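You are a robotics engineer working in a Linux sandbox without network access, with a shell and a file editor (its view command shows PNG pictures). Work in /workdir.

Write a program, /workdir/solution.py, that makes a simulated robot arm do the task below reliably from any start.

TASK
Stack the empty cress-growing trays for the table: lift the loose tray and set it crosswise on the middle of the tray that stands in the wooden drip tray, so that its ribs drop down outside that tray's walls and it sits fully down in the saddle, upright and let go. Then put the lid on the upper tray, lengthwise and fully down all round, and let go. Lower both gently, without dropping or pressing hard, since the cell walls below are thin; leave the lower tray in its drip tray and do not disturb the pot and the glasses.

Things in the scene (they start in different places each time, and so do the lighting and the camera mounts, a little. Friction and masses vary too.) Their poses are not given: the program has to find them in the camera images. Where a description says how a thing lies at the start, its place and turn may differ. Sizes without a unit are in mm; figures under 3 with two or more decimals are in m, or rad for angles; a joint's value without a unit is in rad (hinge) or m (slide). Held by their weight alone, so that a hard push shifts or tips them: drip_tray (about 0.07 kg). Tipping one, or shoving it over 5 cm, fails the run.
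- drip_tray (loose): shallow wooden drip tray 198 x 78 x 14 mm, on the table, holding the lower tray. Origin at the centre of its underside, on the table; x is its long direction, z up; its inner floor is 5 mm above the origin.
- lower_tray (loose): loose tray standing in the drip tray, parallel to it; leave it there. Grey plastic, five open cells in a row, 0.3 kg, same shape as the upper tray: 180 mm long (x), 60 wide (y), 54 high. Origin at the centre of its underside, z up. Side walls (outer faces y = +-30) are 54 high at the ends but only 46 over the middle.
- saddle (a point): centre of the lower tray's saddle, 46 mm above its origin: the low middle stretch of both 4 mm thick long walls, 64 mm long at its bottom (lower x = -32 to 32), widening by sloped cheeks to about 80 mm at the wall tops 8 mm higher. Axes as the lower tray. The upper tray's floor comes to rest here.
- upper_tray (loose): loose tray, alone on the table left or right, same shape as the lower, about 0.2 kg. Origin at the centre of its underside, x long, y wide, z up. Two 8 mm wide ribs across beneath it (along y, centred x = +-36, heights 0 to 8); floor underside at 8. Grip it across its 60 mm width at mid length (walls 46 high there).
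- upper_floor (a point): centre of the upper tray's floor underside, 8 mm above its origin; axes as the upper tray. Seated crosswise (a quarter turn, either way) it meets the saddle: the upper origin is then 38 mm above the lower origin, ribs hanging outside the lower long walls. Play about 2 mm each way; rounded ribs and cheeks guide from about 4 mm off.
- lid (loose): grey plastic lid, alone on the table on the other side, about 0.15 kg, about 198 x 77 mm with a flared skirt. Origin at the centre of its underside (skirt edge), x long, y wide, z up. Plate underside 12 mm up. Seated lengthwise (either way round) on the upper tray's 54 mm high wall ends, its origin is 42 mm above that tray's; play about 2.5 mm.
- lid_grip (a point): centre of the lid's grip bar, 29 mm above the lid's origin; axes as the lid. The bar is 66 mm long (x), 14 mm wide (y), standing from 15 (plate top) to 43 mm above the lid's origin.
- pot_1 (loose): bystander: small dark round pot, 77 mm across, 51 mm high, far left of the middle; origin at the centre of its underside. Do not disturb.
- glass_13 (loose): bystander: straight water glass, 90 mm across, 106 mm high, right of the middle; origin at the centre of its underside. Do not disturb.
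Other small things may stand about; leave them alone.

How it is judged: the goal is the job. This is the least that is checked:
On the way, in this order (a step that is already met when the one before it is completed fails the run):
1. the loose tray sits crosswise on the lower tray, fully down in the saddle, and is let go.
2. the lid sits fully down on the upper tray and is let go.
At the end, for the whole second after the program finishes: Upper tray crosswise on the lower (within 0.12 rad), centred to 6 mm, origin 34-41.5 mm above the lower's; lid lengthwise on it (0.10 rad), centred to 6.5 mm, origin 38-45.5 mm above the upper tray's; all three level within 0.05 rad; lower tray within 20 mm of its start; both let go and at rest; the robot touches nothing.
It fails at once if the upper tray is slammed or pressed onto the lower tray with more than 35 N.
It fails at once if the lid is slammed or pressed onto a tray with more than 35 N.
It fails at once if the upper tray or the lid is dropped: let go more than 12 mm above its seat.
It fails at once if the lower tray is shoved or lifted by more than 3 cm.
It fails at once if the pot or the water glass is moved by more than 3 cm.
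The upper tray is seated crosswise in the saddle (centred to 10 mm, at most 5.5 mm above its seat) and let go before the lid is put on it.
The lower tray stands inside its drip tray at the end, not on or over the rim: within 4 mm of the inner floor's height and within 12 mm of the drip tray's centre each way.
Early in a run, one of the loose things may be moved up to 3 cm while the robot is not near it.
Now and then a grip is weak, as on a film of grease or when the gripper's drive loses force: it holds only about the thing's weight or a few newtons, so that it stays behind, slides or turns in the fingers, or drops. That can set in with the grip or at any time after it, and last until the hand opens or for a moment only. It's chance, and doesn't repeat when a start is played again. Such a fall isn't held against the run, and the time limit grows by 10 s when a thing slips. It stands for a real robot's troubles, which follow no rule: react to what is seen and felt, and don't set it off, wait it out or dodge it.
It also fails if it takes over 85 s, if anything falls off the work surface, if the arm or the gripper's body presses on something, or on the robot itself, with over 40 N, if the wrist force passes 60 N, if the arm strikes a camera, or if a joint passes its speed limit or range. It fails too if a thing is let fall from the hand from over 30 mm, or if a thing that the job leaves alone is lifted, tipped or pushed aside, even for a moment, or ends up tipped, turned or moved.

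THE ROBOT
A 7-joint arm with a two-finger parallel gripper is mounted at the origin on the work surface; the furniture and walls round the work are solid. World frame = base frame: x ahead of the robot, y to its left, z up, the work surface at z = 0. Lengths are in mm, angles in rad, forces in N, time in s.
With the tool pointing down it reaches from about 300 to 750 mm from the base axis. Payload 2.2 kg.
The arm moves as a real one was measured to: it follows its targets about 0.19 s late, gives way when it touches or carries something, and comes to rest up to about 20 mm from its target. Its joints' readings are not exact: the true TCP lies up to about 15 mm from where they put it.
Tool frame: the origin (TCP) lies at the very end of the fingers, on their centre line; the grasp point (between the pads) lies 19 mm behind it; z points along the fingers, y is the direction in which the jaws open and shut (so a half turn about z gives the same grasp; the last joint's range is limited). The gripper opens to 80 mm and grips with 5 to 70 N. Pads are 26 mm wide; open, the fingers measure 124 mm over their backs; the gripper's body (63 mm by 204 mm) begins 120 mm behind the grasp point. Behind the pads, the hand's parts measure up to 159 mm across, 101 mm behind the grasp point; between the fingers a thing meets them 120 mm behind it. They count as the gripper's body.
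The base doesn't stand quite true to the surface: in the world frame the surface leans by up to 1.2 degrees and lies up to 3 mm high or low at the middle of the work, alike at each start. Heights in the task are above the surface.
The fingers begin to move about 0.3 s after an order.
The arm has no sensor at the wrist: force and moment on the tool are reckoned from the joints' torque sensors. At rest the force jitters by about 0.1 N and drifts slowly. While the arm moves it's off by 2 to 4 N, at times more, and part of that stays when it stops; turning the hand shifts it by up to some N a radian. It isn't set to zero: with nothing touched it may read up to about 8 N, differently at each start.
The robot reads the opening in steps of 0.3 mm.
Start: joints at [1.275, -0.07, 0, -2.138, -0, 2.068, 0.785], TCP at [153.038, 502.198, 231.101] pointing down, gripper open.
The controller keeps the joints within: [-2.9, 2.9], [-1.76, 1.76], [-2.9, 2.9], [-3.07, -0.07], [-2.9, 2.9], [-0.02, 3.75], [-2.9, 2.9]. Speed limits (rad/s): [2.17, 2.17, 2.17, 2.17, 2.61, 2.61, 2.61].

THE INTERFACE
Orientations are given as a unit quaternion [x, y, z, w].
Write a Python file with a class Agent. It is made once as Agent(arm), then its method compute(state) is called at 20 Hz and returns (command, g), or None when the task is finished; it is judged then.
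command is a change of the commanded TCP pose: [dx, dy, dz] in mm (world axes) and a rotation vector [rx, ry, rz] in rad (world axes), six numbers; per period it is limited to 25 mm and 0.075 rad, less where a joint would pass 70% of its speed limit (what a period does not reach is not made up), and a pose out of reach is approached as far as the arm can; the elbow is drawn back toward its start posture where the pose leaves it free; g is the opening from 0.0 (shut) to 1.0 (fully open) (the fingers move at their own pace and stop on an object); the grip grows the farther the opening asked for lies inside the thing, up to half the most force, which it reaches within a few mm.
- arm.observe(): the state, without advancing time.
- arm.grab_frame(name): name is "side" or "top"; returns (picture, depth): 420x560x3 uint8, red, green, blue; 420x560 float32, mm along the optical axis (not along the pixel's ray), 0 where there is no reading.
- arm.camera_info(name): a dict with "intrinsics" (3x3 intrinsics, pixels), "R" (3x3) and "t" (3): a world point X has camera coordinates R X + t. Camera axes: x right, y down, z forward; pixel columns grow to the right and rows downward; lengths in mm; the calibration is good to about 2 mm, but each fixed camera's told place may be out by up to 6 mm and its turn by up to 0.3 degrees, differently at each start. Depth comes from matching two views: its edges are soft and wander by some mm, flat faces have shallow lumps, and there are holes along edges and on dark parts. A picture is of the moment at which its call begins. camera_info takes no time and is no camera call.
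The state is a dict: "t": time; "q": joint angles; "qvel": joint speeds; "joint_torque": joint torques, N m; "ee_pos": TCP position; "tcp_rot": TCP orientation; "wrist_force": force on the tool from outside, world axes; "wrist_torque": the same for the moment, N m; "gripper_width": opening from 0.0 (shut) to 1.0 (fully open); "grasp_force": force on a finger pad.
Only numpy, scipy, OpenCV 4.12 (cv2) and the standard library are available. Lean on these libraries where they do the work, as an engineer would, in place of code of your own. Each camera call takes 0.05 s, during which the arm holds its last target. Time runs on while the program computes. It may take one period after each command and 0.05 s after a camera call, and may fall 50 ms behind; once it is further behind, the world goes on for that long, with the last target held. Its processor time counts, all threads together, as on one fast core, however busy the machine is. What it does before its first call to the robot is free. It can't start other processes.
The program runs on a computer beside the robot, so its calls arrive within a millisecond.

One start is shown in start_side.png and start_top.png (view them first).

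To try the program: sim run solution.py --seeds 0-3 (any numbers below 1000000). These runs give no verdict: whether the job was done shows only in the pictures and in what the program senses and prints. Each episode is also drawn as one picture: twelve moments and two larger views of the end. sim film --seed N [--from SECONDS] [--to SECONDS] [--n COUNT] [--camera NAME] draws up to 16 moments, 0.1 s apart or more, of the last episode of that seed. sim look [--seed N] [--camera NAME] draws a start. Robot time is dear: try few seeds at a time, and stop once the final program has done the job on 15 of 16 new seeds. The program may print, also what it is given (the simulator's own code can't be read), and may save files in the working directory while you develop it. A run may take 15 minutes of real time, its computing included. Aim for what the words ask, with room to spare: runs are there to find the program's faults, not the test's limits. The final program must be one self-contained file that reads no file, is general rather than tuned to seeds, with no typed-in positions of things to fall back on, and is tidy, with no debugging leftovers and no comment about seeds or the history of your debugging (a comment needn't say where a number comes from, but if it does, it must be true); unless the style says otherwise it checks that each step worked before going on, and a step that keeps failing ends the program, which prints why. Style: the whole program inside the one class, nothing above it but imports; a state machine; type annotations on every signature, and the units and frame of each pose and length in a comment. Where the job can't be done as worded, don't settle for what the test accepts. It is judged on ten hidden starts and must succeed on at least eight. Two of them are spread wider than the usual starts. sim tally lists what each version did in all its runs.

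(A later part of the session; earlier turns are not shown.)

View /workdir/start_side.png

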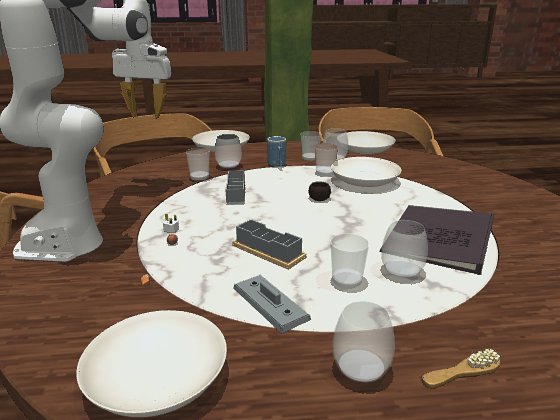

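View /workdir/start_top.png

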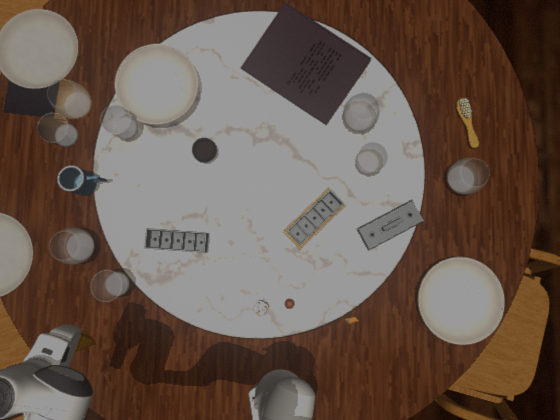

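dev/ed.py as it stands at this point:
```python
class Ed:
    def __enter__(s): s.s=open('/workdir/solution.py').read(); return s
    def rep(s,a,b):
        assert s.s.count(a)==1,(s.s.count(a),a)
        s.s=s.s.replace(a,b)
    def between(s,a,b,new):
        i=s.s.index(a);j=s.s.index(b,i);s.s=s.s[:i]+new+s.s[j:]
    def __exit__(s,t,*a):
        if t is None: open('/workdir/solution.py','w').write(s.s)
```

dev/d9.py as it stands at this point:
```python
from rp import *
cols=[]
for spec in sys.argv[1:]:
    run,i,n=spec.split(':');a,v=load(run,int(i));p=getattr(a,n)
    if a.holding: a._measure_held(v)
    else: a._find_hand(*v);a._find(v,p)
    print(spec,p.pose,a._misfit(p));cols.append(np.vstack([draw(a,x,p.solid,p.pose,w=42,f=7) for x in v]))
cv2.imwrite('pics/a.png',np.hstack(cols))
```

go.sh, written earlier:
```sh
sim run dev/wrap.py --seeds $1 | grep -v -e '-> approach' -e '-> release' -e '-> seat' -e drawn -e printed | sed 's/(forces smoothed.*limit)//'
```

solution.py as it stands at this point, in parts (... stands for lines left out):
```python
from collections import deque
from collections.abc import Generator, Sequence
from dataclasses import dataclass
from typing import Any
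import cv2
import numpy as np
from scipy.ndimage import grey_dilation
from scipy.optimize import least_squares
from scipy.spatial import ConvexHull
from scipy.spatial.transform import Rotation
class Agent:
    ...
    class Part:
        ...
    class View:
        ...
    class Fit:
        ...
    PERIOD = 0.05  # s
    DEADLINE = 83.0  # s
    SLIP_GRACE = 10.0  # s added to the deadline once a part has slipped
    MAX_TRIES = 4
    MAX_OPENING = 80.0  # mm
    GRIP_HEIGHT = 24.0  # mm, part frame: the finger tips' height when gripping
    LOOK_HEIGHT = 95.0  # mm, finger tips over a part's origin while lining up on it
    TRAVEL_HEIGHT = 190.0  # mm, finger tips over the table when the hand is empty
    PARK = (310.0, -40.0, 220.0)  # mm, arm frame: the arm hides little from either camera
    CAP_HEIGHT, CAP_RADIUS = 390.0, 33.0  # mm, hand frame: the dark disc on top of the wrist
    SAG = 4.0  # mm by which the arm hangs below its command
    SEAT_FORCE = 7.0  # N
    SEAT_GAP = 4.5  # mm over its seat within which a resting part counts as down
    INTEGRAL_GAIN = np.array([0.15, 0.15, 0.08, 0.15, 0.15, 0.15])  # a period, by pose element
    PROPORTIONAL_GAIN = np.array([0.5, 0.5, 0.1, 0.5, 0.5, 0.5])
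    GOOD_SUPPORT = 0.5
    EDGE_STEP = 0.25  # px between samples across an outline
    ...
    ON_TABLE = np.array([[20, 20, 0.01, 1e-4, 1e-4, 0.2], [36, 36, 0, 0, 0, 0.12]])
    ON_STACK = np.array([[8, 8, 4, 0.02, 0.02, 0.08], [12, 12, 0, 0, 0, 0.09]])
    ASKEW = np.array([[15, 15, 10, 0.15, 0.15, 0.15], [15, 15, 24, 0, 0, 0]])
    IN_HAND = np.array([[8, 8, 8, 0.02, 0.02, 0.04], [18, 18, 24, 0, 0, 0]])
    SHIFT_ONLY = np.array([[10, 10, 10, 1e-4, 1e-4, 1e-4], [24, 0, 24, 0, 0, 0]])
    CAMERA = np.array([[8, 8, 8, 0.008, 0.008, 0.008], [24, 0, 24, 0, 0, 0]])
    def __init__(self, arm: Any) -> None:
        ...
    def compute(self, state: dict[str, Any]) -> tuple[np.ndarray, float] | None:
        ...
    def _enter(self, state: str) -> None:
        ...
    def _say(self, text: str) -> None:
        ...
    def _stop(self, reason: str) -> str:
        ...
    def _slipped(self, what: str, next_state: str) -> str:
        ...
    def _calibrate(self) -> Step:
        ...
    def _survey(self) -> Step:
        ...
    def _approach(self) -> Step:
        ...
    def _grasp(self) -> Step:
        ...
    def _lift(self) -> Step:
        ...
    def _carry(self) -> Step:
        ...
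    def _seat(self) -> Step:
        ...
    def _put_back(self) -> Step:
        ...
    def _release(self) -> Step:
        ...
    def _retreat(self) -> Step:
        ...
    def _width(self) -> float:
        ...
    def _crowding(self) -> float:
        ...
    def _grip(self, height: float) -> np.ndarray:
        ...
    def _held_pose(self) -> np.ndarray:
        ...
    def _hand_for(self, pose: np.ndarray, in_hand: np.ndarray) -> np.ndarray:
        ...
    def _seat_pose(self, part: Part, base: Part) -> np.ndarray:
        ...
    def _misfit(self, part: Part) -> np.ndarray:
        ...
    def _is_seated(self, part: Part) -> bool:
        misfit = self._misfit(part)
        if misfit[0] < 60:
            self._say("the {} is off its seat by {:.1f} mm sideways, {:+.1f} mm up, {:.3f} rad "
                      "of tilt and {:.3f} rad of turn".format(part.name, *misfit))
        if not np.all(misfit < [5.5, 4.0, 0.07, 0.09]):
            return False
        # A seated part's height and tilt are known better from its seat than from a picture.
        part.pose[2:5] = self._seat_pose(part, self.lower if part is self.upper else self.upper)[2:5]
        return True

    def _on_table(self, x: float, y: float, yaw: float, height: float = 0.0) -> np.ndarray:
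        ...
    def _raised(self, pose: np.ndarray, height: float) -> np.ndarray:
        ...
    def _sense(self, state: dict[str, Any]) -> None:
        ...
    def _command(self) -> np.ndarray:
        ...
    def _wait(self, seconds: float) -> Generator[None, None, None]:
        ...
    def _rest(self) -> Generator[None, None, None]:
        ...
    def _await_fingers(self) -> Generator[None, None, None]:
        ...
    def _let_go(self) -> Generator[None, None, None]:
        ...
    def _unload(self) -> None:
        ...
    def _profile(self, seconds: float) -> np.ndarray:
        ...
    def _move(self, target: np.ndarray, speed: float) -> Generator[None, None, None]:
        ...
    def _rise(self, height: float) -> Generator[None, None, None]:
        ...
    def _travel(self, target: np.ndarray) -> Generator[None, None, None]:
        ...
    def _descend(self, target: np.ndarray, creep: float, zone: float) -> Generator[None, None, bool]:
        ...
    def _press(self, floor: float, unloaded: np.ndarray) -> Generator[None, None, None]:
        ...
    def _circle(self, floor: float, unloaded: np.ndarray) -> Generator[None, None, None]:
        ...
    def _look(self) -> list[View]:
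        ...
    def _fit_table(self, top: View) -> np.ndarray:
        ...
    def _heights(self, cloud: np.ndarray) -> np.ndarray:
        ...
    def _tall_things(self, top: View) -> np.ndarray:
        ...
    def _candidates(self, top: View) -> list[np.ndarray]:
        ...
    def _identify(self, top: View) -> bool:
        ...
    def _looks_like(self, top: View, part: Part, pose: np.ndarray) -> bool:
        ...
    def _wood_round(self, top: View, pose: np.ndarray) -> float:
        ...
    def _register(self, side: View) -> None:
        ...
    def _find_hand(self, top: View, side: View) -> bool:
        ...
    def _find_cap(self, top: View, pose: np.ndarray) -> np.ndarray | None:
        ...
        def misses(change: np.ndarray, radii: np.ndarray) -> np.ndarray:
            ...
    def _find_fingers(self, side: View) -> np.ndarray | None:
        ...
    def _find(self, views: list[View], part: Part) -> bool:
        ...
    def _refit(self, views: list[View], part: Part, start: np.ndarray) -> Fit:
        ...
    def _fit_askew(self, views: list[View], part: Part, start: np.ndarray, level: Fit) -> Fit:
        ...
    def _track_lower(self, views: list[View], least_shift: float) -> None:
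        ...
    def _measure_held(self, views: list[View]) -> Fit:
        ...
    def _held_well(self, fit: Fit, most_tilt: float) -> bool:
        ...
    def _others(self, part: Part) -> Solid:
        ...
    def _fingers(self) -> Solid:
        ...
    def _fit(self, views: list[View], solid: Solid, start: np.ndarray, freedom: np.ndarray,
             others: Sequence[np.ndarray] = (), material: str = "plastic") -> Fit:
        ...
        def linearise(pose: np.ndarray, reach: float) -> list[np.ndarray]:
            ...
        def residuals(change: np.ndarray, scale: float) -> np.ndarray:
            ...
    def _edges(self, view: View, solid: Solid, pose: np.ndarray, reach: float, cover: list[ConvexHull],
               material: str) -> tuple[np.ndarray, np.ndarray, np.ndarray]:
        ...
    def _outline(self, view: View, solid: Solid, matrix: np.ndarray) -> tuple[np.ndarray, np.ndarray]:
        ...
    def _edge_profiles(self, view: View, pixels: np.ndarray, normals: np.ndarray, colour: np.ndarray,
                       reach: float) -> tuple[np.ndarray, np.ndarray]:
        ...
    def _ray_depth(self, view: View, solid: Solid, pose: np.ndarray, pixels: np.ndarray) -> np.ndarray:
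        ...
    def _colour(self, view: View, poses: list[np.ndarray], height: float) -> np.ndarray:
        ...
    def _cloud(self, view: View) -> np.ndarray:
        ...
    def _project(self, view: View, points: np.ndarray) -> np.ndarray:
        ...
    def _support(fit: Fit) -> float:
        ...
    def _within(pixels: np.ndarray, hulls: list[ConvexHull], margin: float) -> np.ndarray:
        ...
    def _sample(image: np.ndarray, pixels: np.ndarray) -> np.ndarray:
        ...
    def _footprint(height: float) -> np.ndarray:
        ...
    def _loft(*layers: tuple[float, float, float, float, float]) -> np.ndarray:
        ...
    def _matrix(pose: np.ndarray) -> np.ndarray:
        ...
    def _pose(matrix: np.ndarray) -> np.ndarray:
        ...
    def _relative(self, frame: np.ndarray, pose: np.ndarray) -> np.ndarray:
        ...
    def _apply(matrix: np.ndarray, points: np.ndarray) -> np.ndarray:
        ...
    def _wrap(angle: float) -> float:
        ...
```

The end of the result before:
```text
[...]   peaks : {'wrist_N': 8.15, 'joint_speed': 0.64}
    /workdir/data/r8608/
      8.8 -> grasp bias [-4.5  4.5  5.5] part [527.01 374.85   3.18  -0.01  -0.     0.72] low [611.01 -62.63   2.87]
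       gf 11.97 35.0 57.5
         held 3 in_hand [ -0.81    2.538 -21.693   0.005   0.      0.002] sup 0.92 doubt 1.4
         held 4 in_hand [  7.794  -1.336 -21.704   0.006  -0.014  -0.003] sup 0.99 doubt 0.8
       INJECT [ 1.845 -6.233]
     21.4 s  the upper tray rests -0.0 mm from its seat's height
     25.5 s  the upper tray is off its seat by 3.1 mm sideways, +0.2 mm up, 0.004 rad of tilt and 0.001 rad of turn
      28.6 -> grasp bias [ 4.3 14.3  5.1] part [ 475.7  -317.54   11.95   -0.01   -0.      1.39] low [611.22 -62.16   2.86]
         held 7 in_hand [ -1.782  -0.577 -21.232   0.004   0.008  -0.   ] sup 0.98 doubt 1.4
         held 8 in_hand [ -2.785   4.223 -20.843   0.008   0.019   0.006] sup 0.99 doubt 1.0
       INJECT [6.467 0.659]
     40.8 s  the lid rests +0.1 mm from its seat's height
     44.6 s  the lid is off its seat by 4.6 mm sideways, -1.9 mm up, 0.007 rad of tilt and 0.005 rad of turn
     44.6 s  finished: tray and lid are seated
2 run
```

```bash
cd /workdir/dev; python3 - <<'E'
from ed import Ed
with Ed() as e:
    e.rep("        if not np.all(misfit < [5.5, 4.0, 0.07, 0.09]):\n","        # A perched part is off to one side, high and tilted at once, so these are weighed together.\n        if np.linalg.norm(np.maximum(misfit, 0) / [7.0, 5.0, 0.06, 0.1]) > 1:\n")
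E
cd ..; sed -i 's/d=6.5\*/d=10*/' dev/mk.py; python3 dev/mk.py; python3 dev/d9.py r4393:3:upper r3985:5:upper r3985:10:lid;  sh dev/go.sh 14,15 inj_off; sh dev/go.sh 16,17,18,19 inj_drop
```

View /workdir/pics/a.png

```text
r4393:3:upper [ 306.756 -278.569   25.517   -0.022   -0.006    0.045] [437.077 -19.108   0.012   1.412]
r3985:5:upper [ 559.468 -152.888  135.595   -0.013    0.033    0.449] [ 5.965 83.367  0.035  0.849]
r3985:10:lid [ 567.335 -162.538   96.909   -0.019   -0.003   -1.842] [2.523 2.603 0.009 0.008]
seed 14: ran (49.92 s, 1.97 s of it while the program computed)
  peaks : {'wrist_N': 7.22, 'joint_speed': 0.61}
    /workdir/data/r3359/
      9.2 -> grasp bias [-11.2  12.6  -6.1] part [562.09 358.1   -7.11  -0.01   0.     2.56] low [510.05  65.87   0.71]
       gf 12.34 35.0 57.5
         held 3 in_hand [ -0.441   0.364 -21.972  -0.001   0.005  -3.13 ] sup 1.00 doubt 1.4
         held 4 in_hand [  0.864   4.215 -19.837  -0.003   0.     -3.125] sup 0.98 doubt 0.9
       INJECT [ 6.987 -7.154]
     20.8 s  the upper tray is perched; feeling for the seat
     23.6 s  the upper tray rests +1.9 mm from its seat's height
     27.4 s  the upper tray is off its seat by 1.5 mm sideways, +0.2 mm up, 0.007 rad of tilt and 0.009 rad of turn
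      30.0 -> grasp bias [-2.6 16.1 -6. ] part [ 528.59 -156.89   -0.34   -0.01    0.      2.39] low [508.61  65.06   0.7 ]
         held 7 in_hand [  1.224  -3.133 -20.67    0.001  -0.005  -3.14 ] sup 0.94 doubt 4.1
         held 8 in_hand [ -2.884  -4.597 -20.723  -0.009  -0.004  -3.137] sup 0.99 doubt 1.1
       INJECT [-2.085 -9.78 ]
     40.6 s  the lid is perched; feeling for the seat
     43.7 s  the lid rests +1.3 mm from its seat's height
     48.3 s  the lid is off its seat by 3.1 mm sideways, -0.4 mm up, 0.009 rad of tilt and 0.016 rad of turn
     48.3 s  finished: tray and lid are seated
seed 15: ran (56.12 s, 1.97 s of it while the program computed)
  peaks : {'wrist_N': 7.98, 'joint_speed': 0.63}
    /workdir/data/r7861/
      7.9 -> grasp bias [-9.5  7.1  6.7] part [517.85 240.78   3.77  -0.01   0.     1.28] low [472.74 -18.5    2.37]
       gf 11.24 35.0 57.8
         held 3 in_hand [ -0.65    1.325 -20.851   0.005   0.      0.   ] sup 0.95 doubt 1.3
         held 4 in_hand [  4.024  -0.134 -21.636  -0.006  -0.001   0.004] sup 0.96 doubt 1.0
       INJECT [-4.723  8.815]
     19.2 s  the upper tray is perched; feeling for the seat
     24.1 s  the upper tray rests +8.7 mm from its seat's height
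         held 5 in_hand [ -3.431  -8.128 -22.05   -0.014   0.004   0.001] sup 0.98 doubt 1.0
     30.5 s  the upper tray rests +0.7 mm from its seat's height
     34.3 s  the upper tray is off its seat by 2.4 mm sideways, +0.7 mm up, 0.007 rad of tilt and 0.004 rad of turn
      37.2 -> grasp bias [-0.4 13.2  1. ] part [ 360.33 -289.      9.6    -0.01    0.      0.02] low [473.25 -17.18   2.36]
         held 8 in_hand [  0.025  -1.715 -22.376   0.008  -0.002   0.002] sup 0.98 doubt 1.3
         held 9 in_hand [ -5.462   1.785 -21.05    0.007  -0.005   0.009] sup 0.99 doubt 1.1
       INJECT [ 1.844 -9.829]
     48.1 s  the lid is perched; feeling for the seat
     51.0 s  the lid rests +0.4 mm from its seat's height
     54.5 s  the lid is off its seat by 2.9 mm sideways, +0.7 mm up, 0.006 rad of tilt and 0.025 rad of turn
     54.5 s  finished: tray and lid are seated
2 run
seed 16: ran (52.52 s, 3.92 s of it while the program computed)
  peaks : {'wrist_N': 3.48, 'joint_speed': 0.63}
    /workdir/data/r590/
      8.0 -> grasp bias [-11.1   0.1  -7.8] part [431.71 229.98  -6.23  -0.02  -0.     1.45] low [601.77  58.48   2.8 ]
       gf 11.27 35.0 57.5
         held 3 in_hand [  1.425   0.261 -22.114  -0.     -0.007   0.002] sup 0.91 doubt 1.4
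         held 4 in_hand [  5.483  -0.938 -21.049   0.001  -0.014   0.003] sup 0.93 doubt 1.2
       INJECT drop 15.6333 seat [611.644  55.61  155.996  -0.032  -0.005   1.226]
       gf 15.98 0.3 59.9
     16.5 s  the upper tray has left the fingers
     18.7 s  the upper tray is off its seat by 11.3 mm sideways, +87.9 mm up, 0.329 rad of tilt and 0.035 rad of turn
      21.9 -> grasp bias [-9.2  7.  -4.9] part [591.81  54.72 127.62  -0.35  -0.     1.25] low [601.69  58.16   2.8 ]
     25.9 s  missed the upper tray
     29.6 s  the upper tray is off its seat by 11.3 mm sideways, +88.0 mm up, 0.330 rad of tilt and 0.035 rad of turn
      32.4 -> grasp bias [-9.9  6.6 -5.7] part [591.86  54.68 127.58  -0.35  -0.     1.25] low [601.69  58.19   2.8 ]
     36.4 s  missed the upper tray
     40.0 s  the upper tray is off its seat by 11.3 mm sideways, +87.9 mm up, 0.330 rad of tilt and 0.034 rad of turn
      42.7 -> grasp bias [-10.    7.4  -5.5] part [591.91  54.68 127.61  -0.35  -0.     1.25] low [601.67  58.18   2.8 ]
     46.7 s  missed the upper tray
     50.4 s  the upper tray is off its seat by 11.3 mm sideways, +87.9 mm up, 0.330 rad of tilt and 0.035 rad of turn
     50.4 s  giving up: the upper tray is not seated after 4 tries
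seed 17: ran (39.6 s, 3.4 s of it while the program computed)
  peaks : {'wrist_N': 6.0, 'joint_speed': 0.63}
    /workdir/data/r1895/
      8.0 -> grasp bias [-11.8   8.6   5.9] part [500.99 191.87   4.84  -0.01   0.     0.99] low [625.93 -34.77   2.82]
       gf 11.25 35.0 57.8
         held 3 in_hand [  0.261   1.834 -21.408   0.001  -0.002   0.004] sup 0.97 doubt 1.1
         held 4 in_hand [  4.92   -0.399 -22.293   0.001   0.002   0.014] sup 0.86 doubt 1.0
     20.2 s  the upper tray rests +0.3 mm from its seat's height
     24.4 s  the upper tray is off its seat by 1.0 mm sideways, -0.7 mm up, 0.008 rad of tilt and 0.012 rad of turn
      27.6 -> grasp bias [-5.4 14.8  3.3] part [ 460.13 -235.38   10.22   -0.01    0.      0.52] low [625.72 -34.61   2.82]
         held 7 in_hand [ -0.54   -1.164 -22.144   0.004   0.009   0.002] sup 0.92 doubt 1.1
       INJECT drop 33.9917 carry [602.277 -80.69  174.804   0.009  -0.017   1.08 ]
       gf 34.34 0.4 14.0
     34.8 s  the lid has left the fingers
     37.0 s  the upper tray is off its seat by 0.8 mm sideways, -0.7 mm up, 0.008 rad of tilt and 0.003 rad of turn
     37.0 s  giving up: cannot find the lid lying upright
seed 18: ran (43.74 s, 3.34 s of it while the program computed)
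  peaks : {'wrist_N': 7.09, 'joint_speed': 0.59}
    /workdir/data/r2220/
      9.1 -> grasp bias [-5.5  7.9  2.2] part [475.9  237.56   0.94  -0.01   0.     2.57] low [466.81  86.29   2.46]
       gf 12.47 35.0 57.5
         held 3 in_hand [ -0.689   1.787 -21.653   0.001   0.001   3.131] sup 0.98 doubt 1.2
       INJECT drop 16.975 carry [474.564  77.937 152.379  -0.025   0.022   0.884]
         held 4 in_hand [  5.239   2.976 -21.361  -0.     -0.011  -3.125] sup 0.97 doubt 1.1
       gf 17.52 0.0 73.0
     18.2 s  the upper tray has left the fingers
     20.6 s  the upper tray is off its seat by 1.4 mm sideways, -0.4 mm up, 0.006 rad of tilt and 0.013 rad of turn
      CROWD -5.317399550611048
      24.6 -> grasp bias [ 0.  17.3  0. ] part [ 576.08 -204.77    4.92   -0.01    0.      0.98] low [465.78  84.94   2.45]
       gf 29.68 35.0 11.6
         held 7 in_hand [ -0.688   0.174 -23.12    0.007  -0.001   0.003] sup 0.97 doubt 1.5
         held 8 in_hand [ -5.527   0.39  -20.414  -0.001   0.006   0.007] sup 0.88 doubt 0.8
     38.4 s  the lid rests +1.0 mm from its seat's height
     42.0 s  the lid is off its seat by 2.1 mm sideways, +0.0 mm up, 0.002 rad of tilt and 0.005 rad of turn
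     42.0 s  finished: tray and lid are seated
seed 19: ran (50.52 s, 7.87 s of it while the program computed)
  peaks : {'wrist_N': 7.59, 'joint_speed': 0.68}
    /workdir/data/r6203/
      8.0 -> grasp bias [-4.9 12.7 -0.2] part [457.52 229.45  -0.78  -0.01  -0.     0.83] low [533.18 -29.67   2.72]
       gf 11.26 35.0 57.8
         held 3 in_hand [ -1.015  -1.446 -20.859  -0.003  -0.002   0.008] sup 1.00 doubt 1.4
         held 4 in_hand [  5.664  -1.177 -21.354  -0.001  -0.014   0.006] sup 0.95 doubt 0.8
     19.9 s  the upper tray rests +1.0 mm from its seat's height
     23.8 s  the upper tray is off its seat by 0.8 mm sideways, -0.1 mm up, 0.010 rad of tilt and 0.004 rad of turn
      26.6 -> grasp bias [ 3.  20.  -1.6] part [ 506.48 -262.74    4.64   -0.01   -0.      1.32] low [533.25 -29.64   2.72]
         held 7 in_hand [ -6.379  -1.69  -18.903   0.005   0.013   0.   ] sup 1.00 doubt 4.9
       INJECT drop 33.0583 carry [537.889 -44.203 168.21    0.023   0.014   1.171]
       gf 33.41 0.1 14.0
         held 8 in_hand [ -7.241   4.838 -17.058   0.005   0.012  -0.004] sup 0.28 doubt 3.6
     34.0 s  the lid has turned in the fingers
      34.0 -> put_back bias [ 3.  20.  -1.6] part [526.21 -23.45 152.21   0.01   0.02   1.14] low [533.25 -29.64   2.72]
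     34.3 s  the lid has left the fingers
     36.2 s  the lid is off its seat by 13.9 mm sideways, +55.5 mm up, 0.160 rad of tilt and 0.003 rad of turn
     39.2 s  the lid is not where it was
     41.1 s  the lid is off its seat by 14.0 mm sideways, +55.0 mm up, 0.161 rad of tilt and 0.002 rad of turn
     44.2 s  the lid is not where it was
     46.1 s  giving up: cannot find the upper tray standing upright
4 run
```

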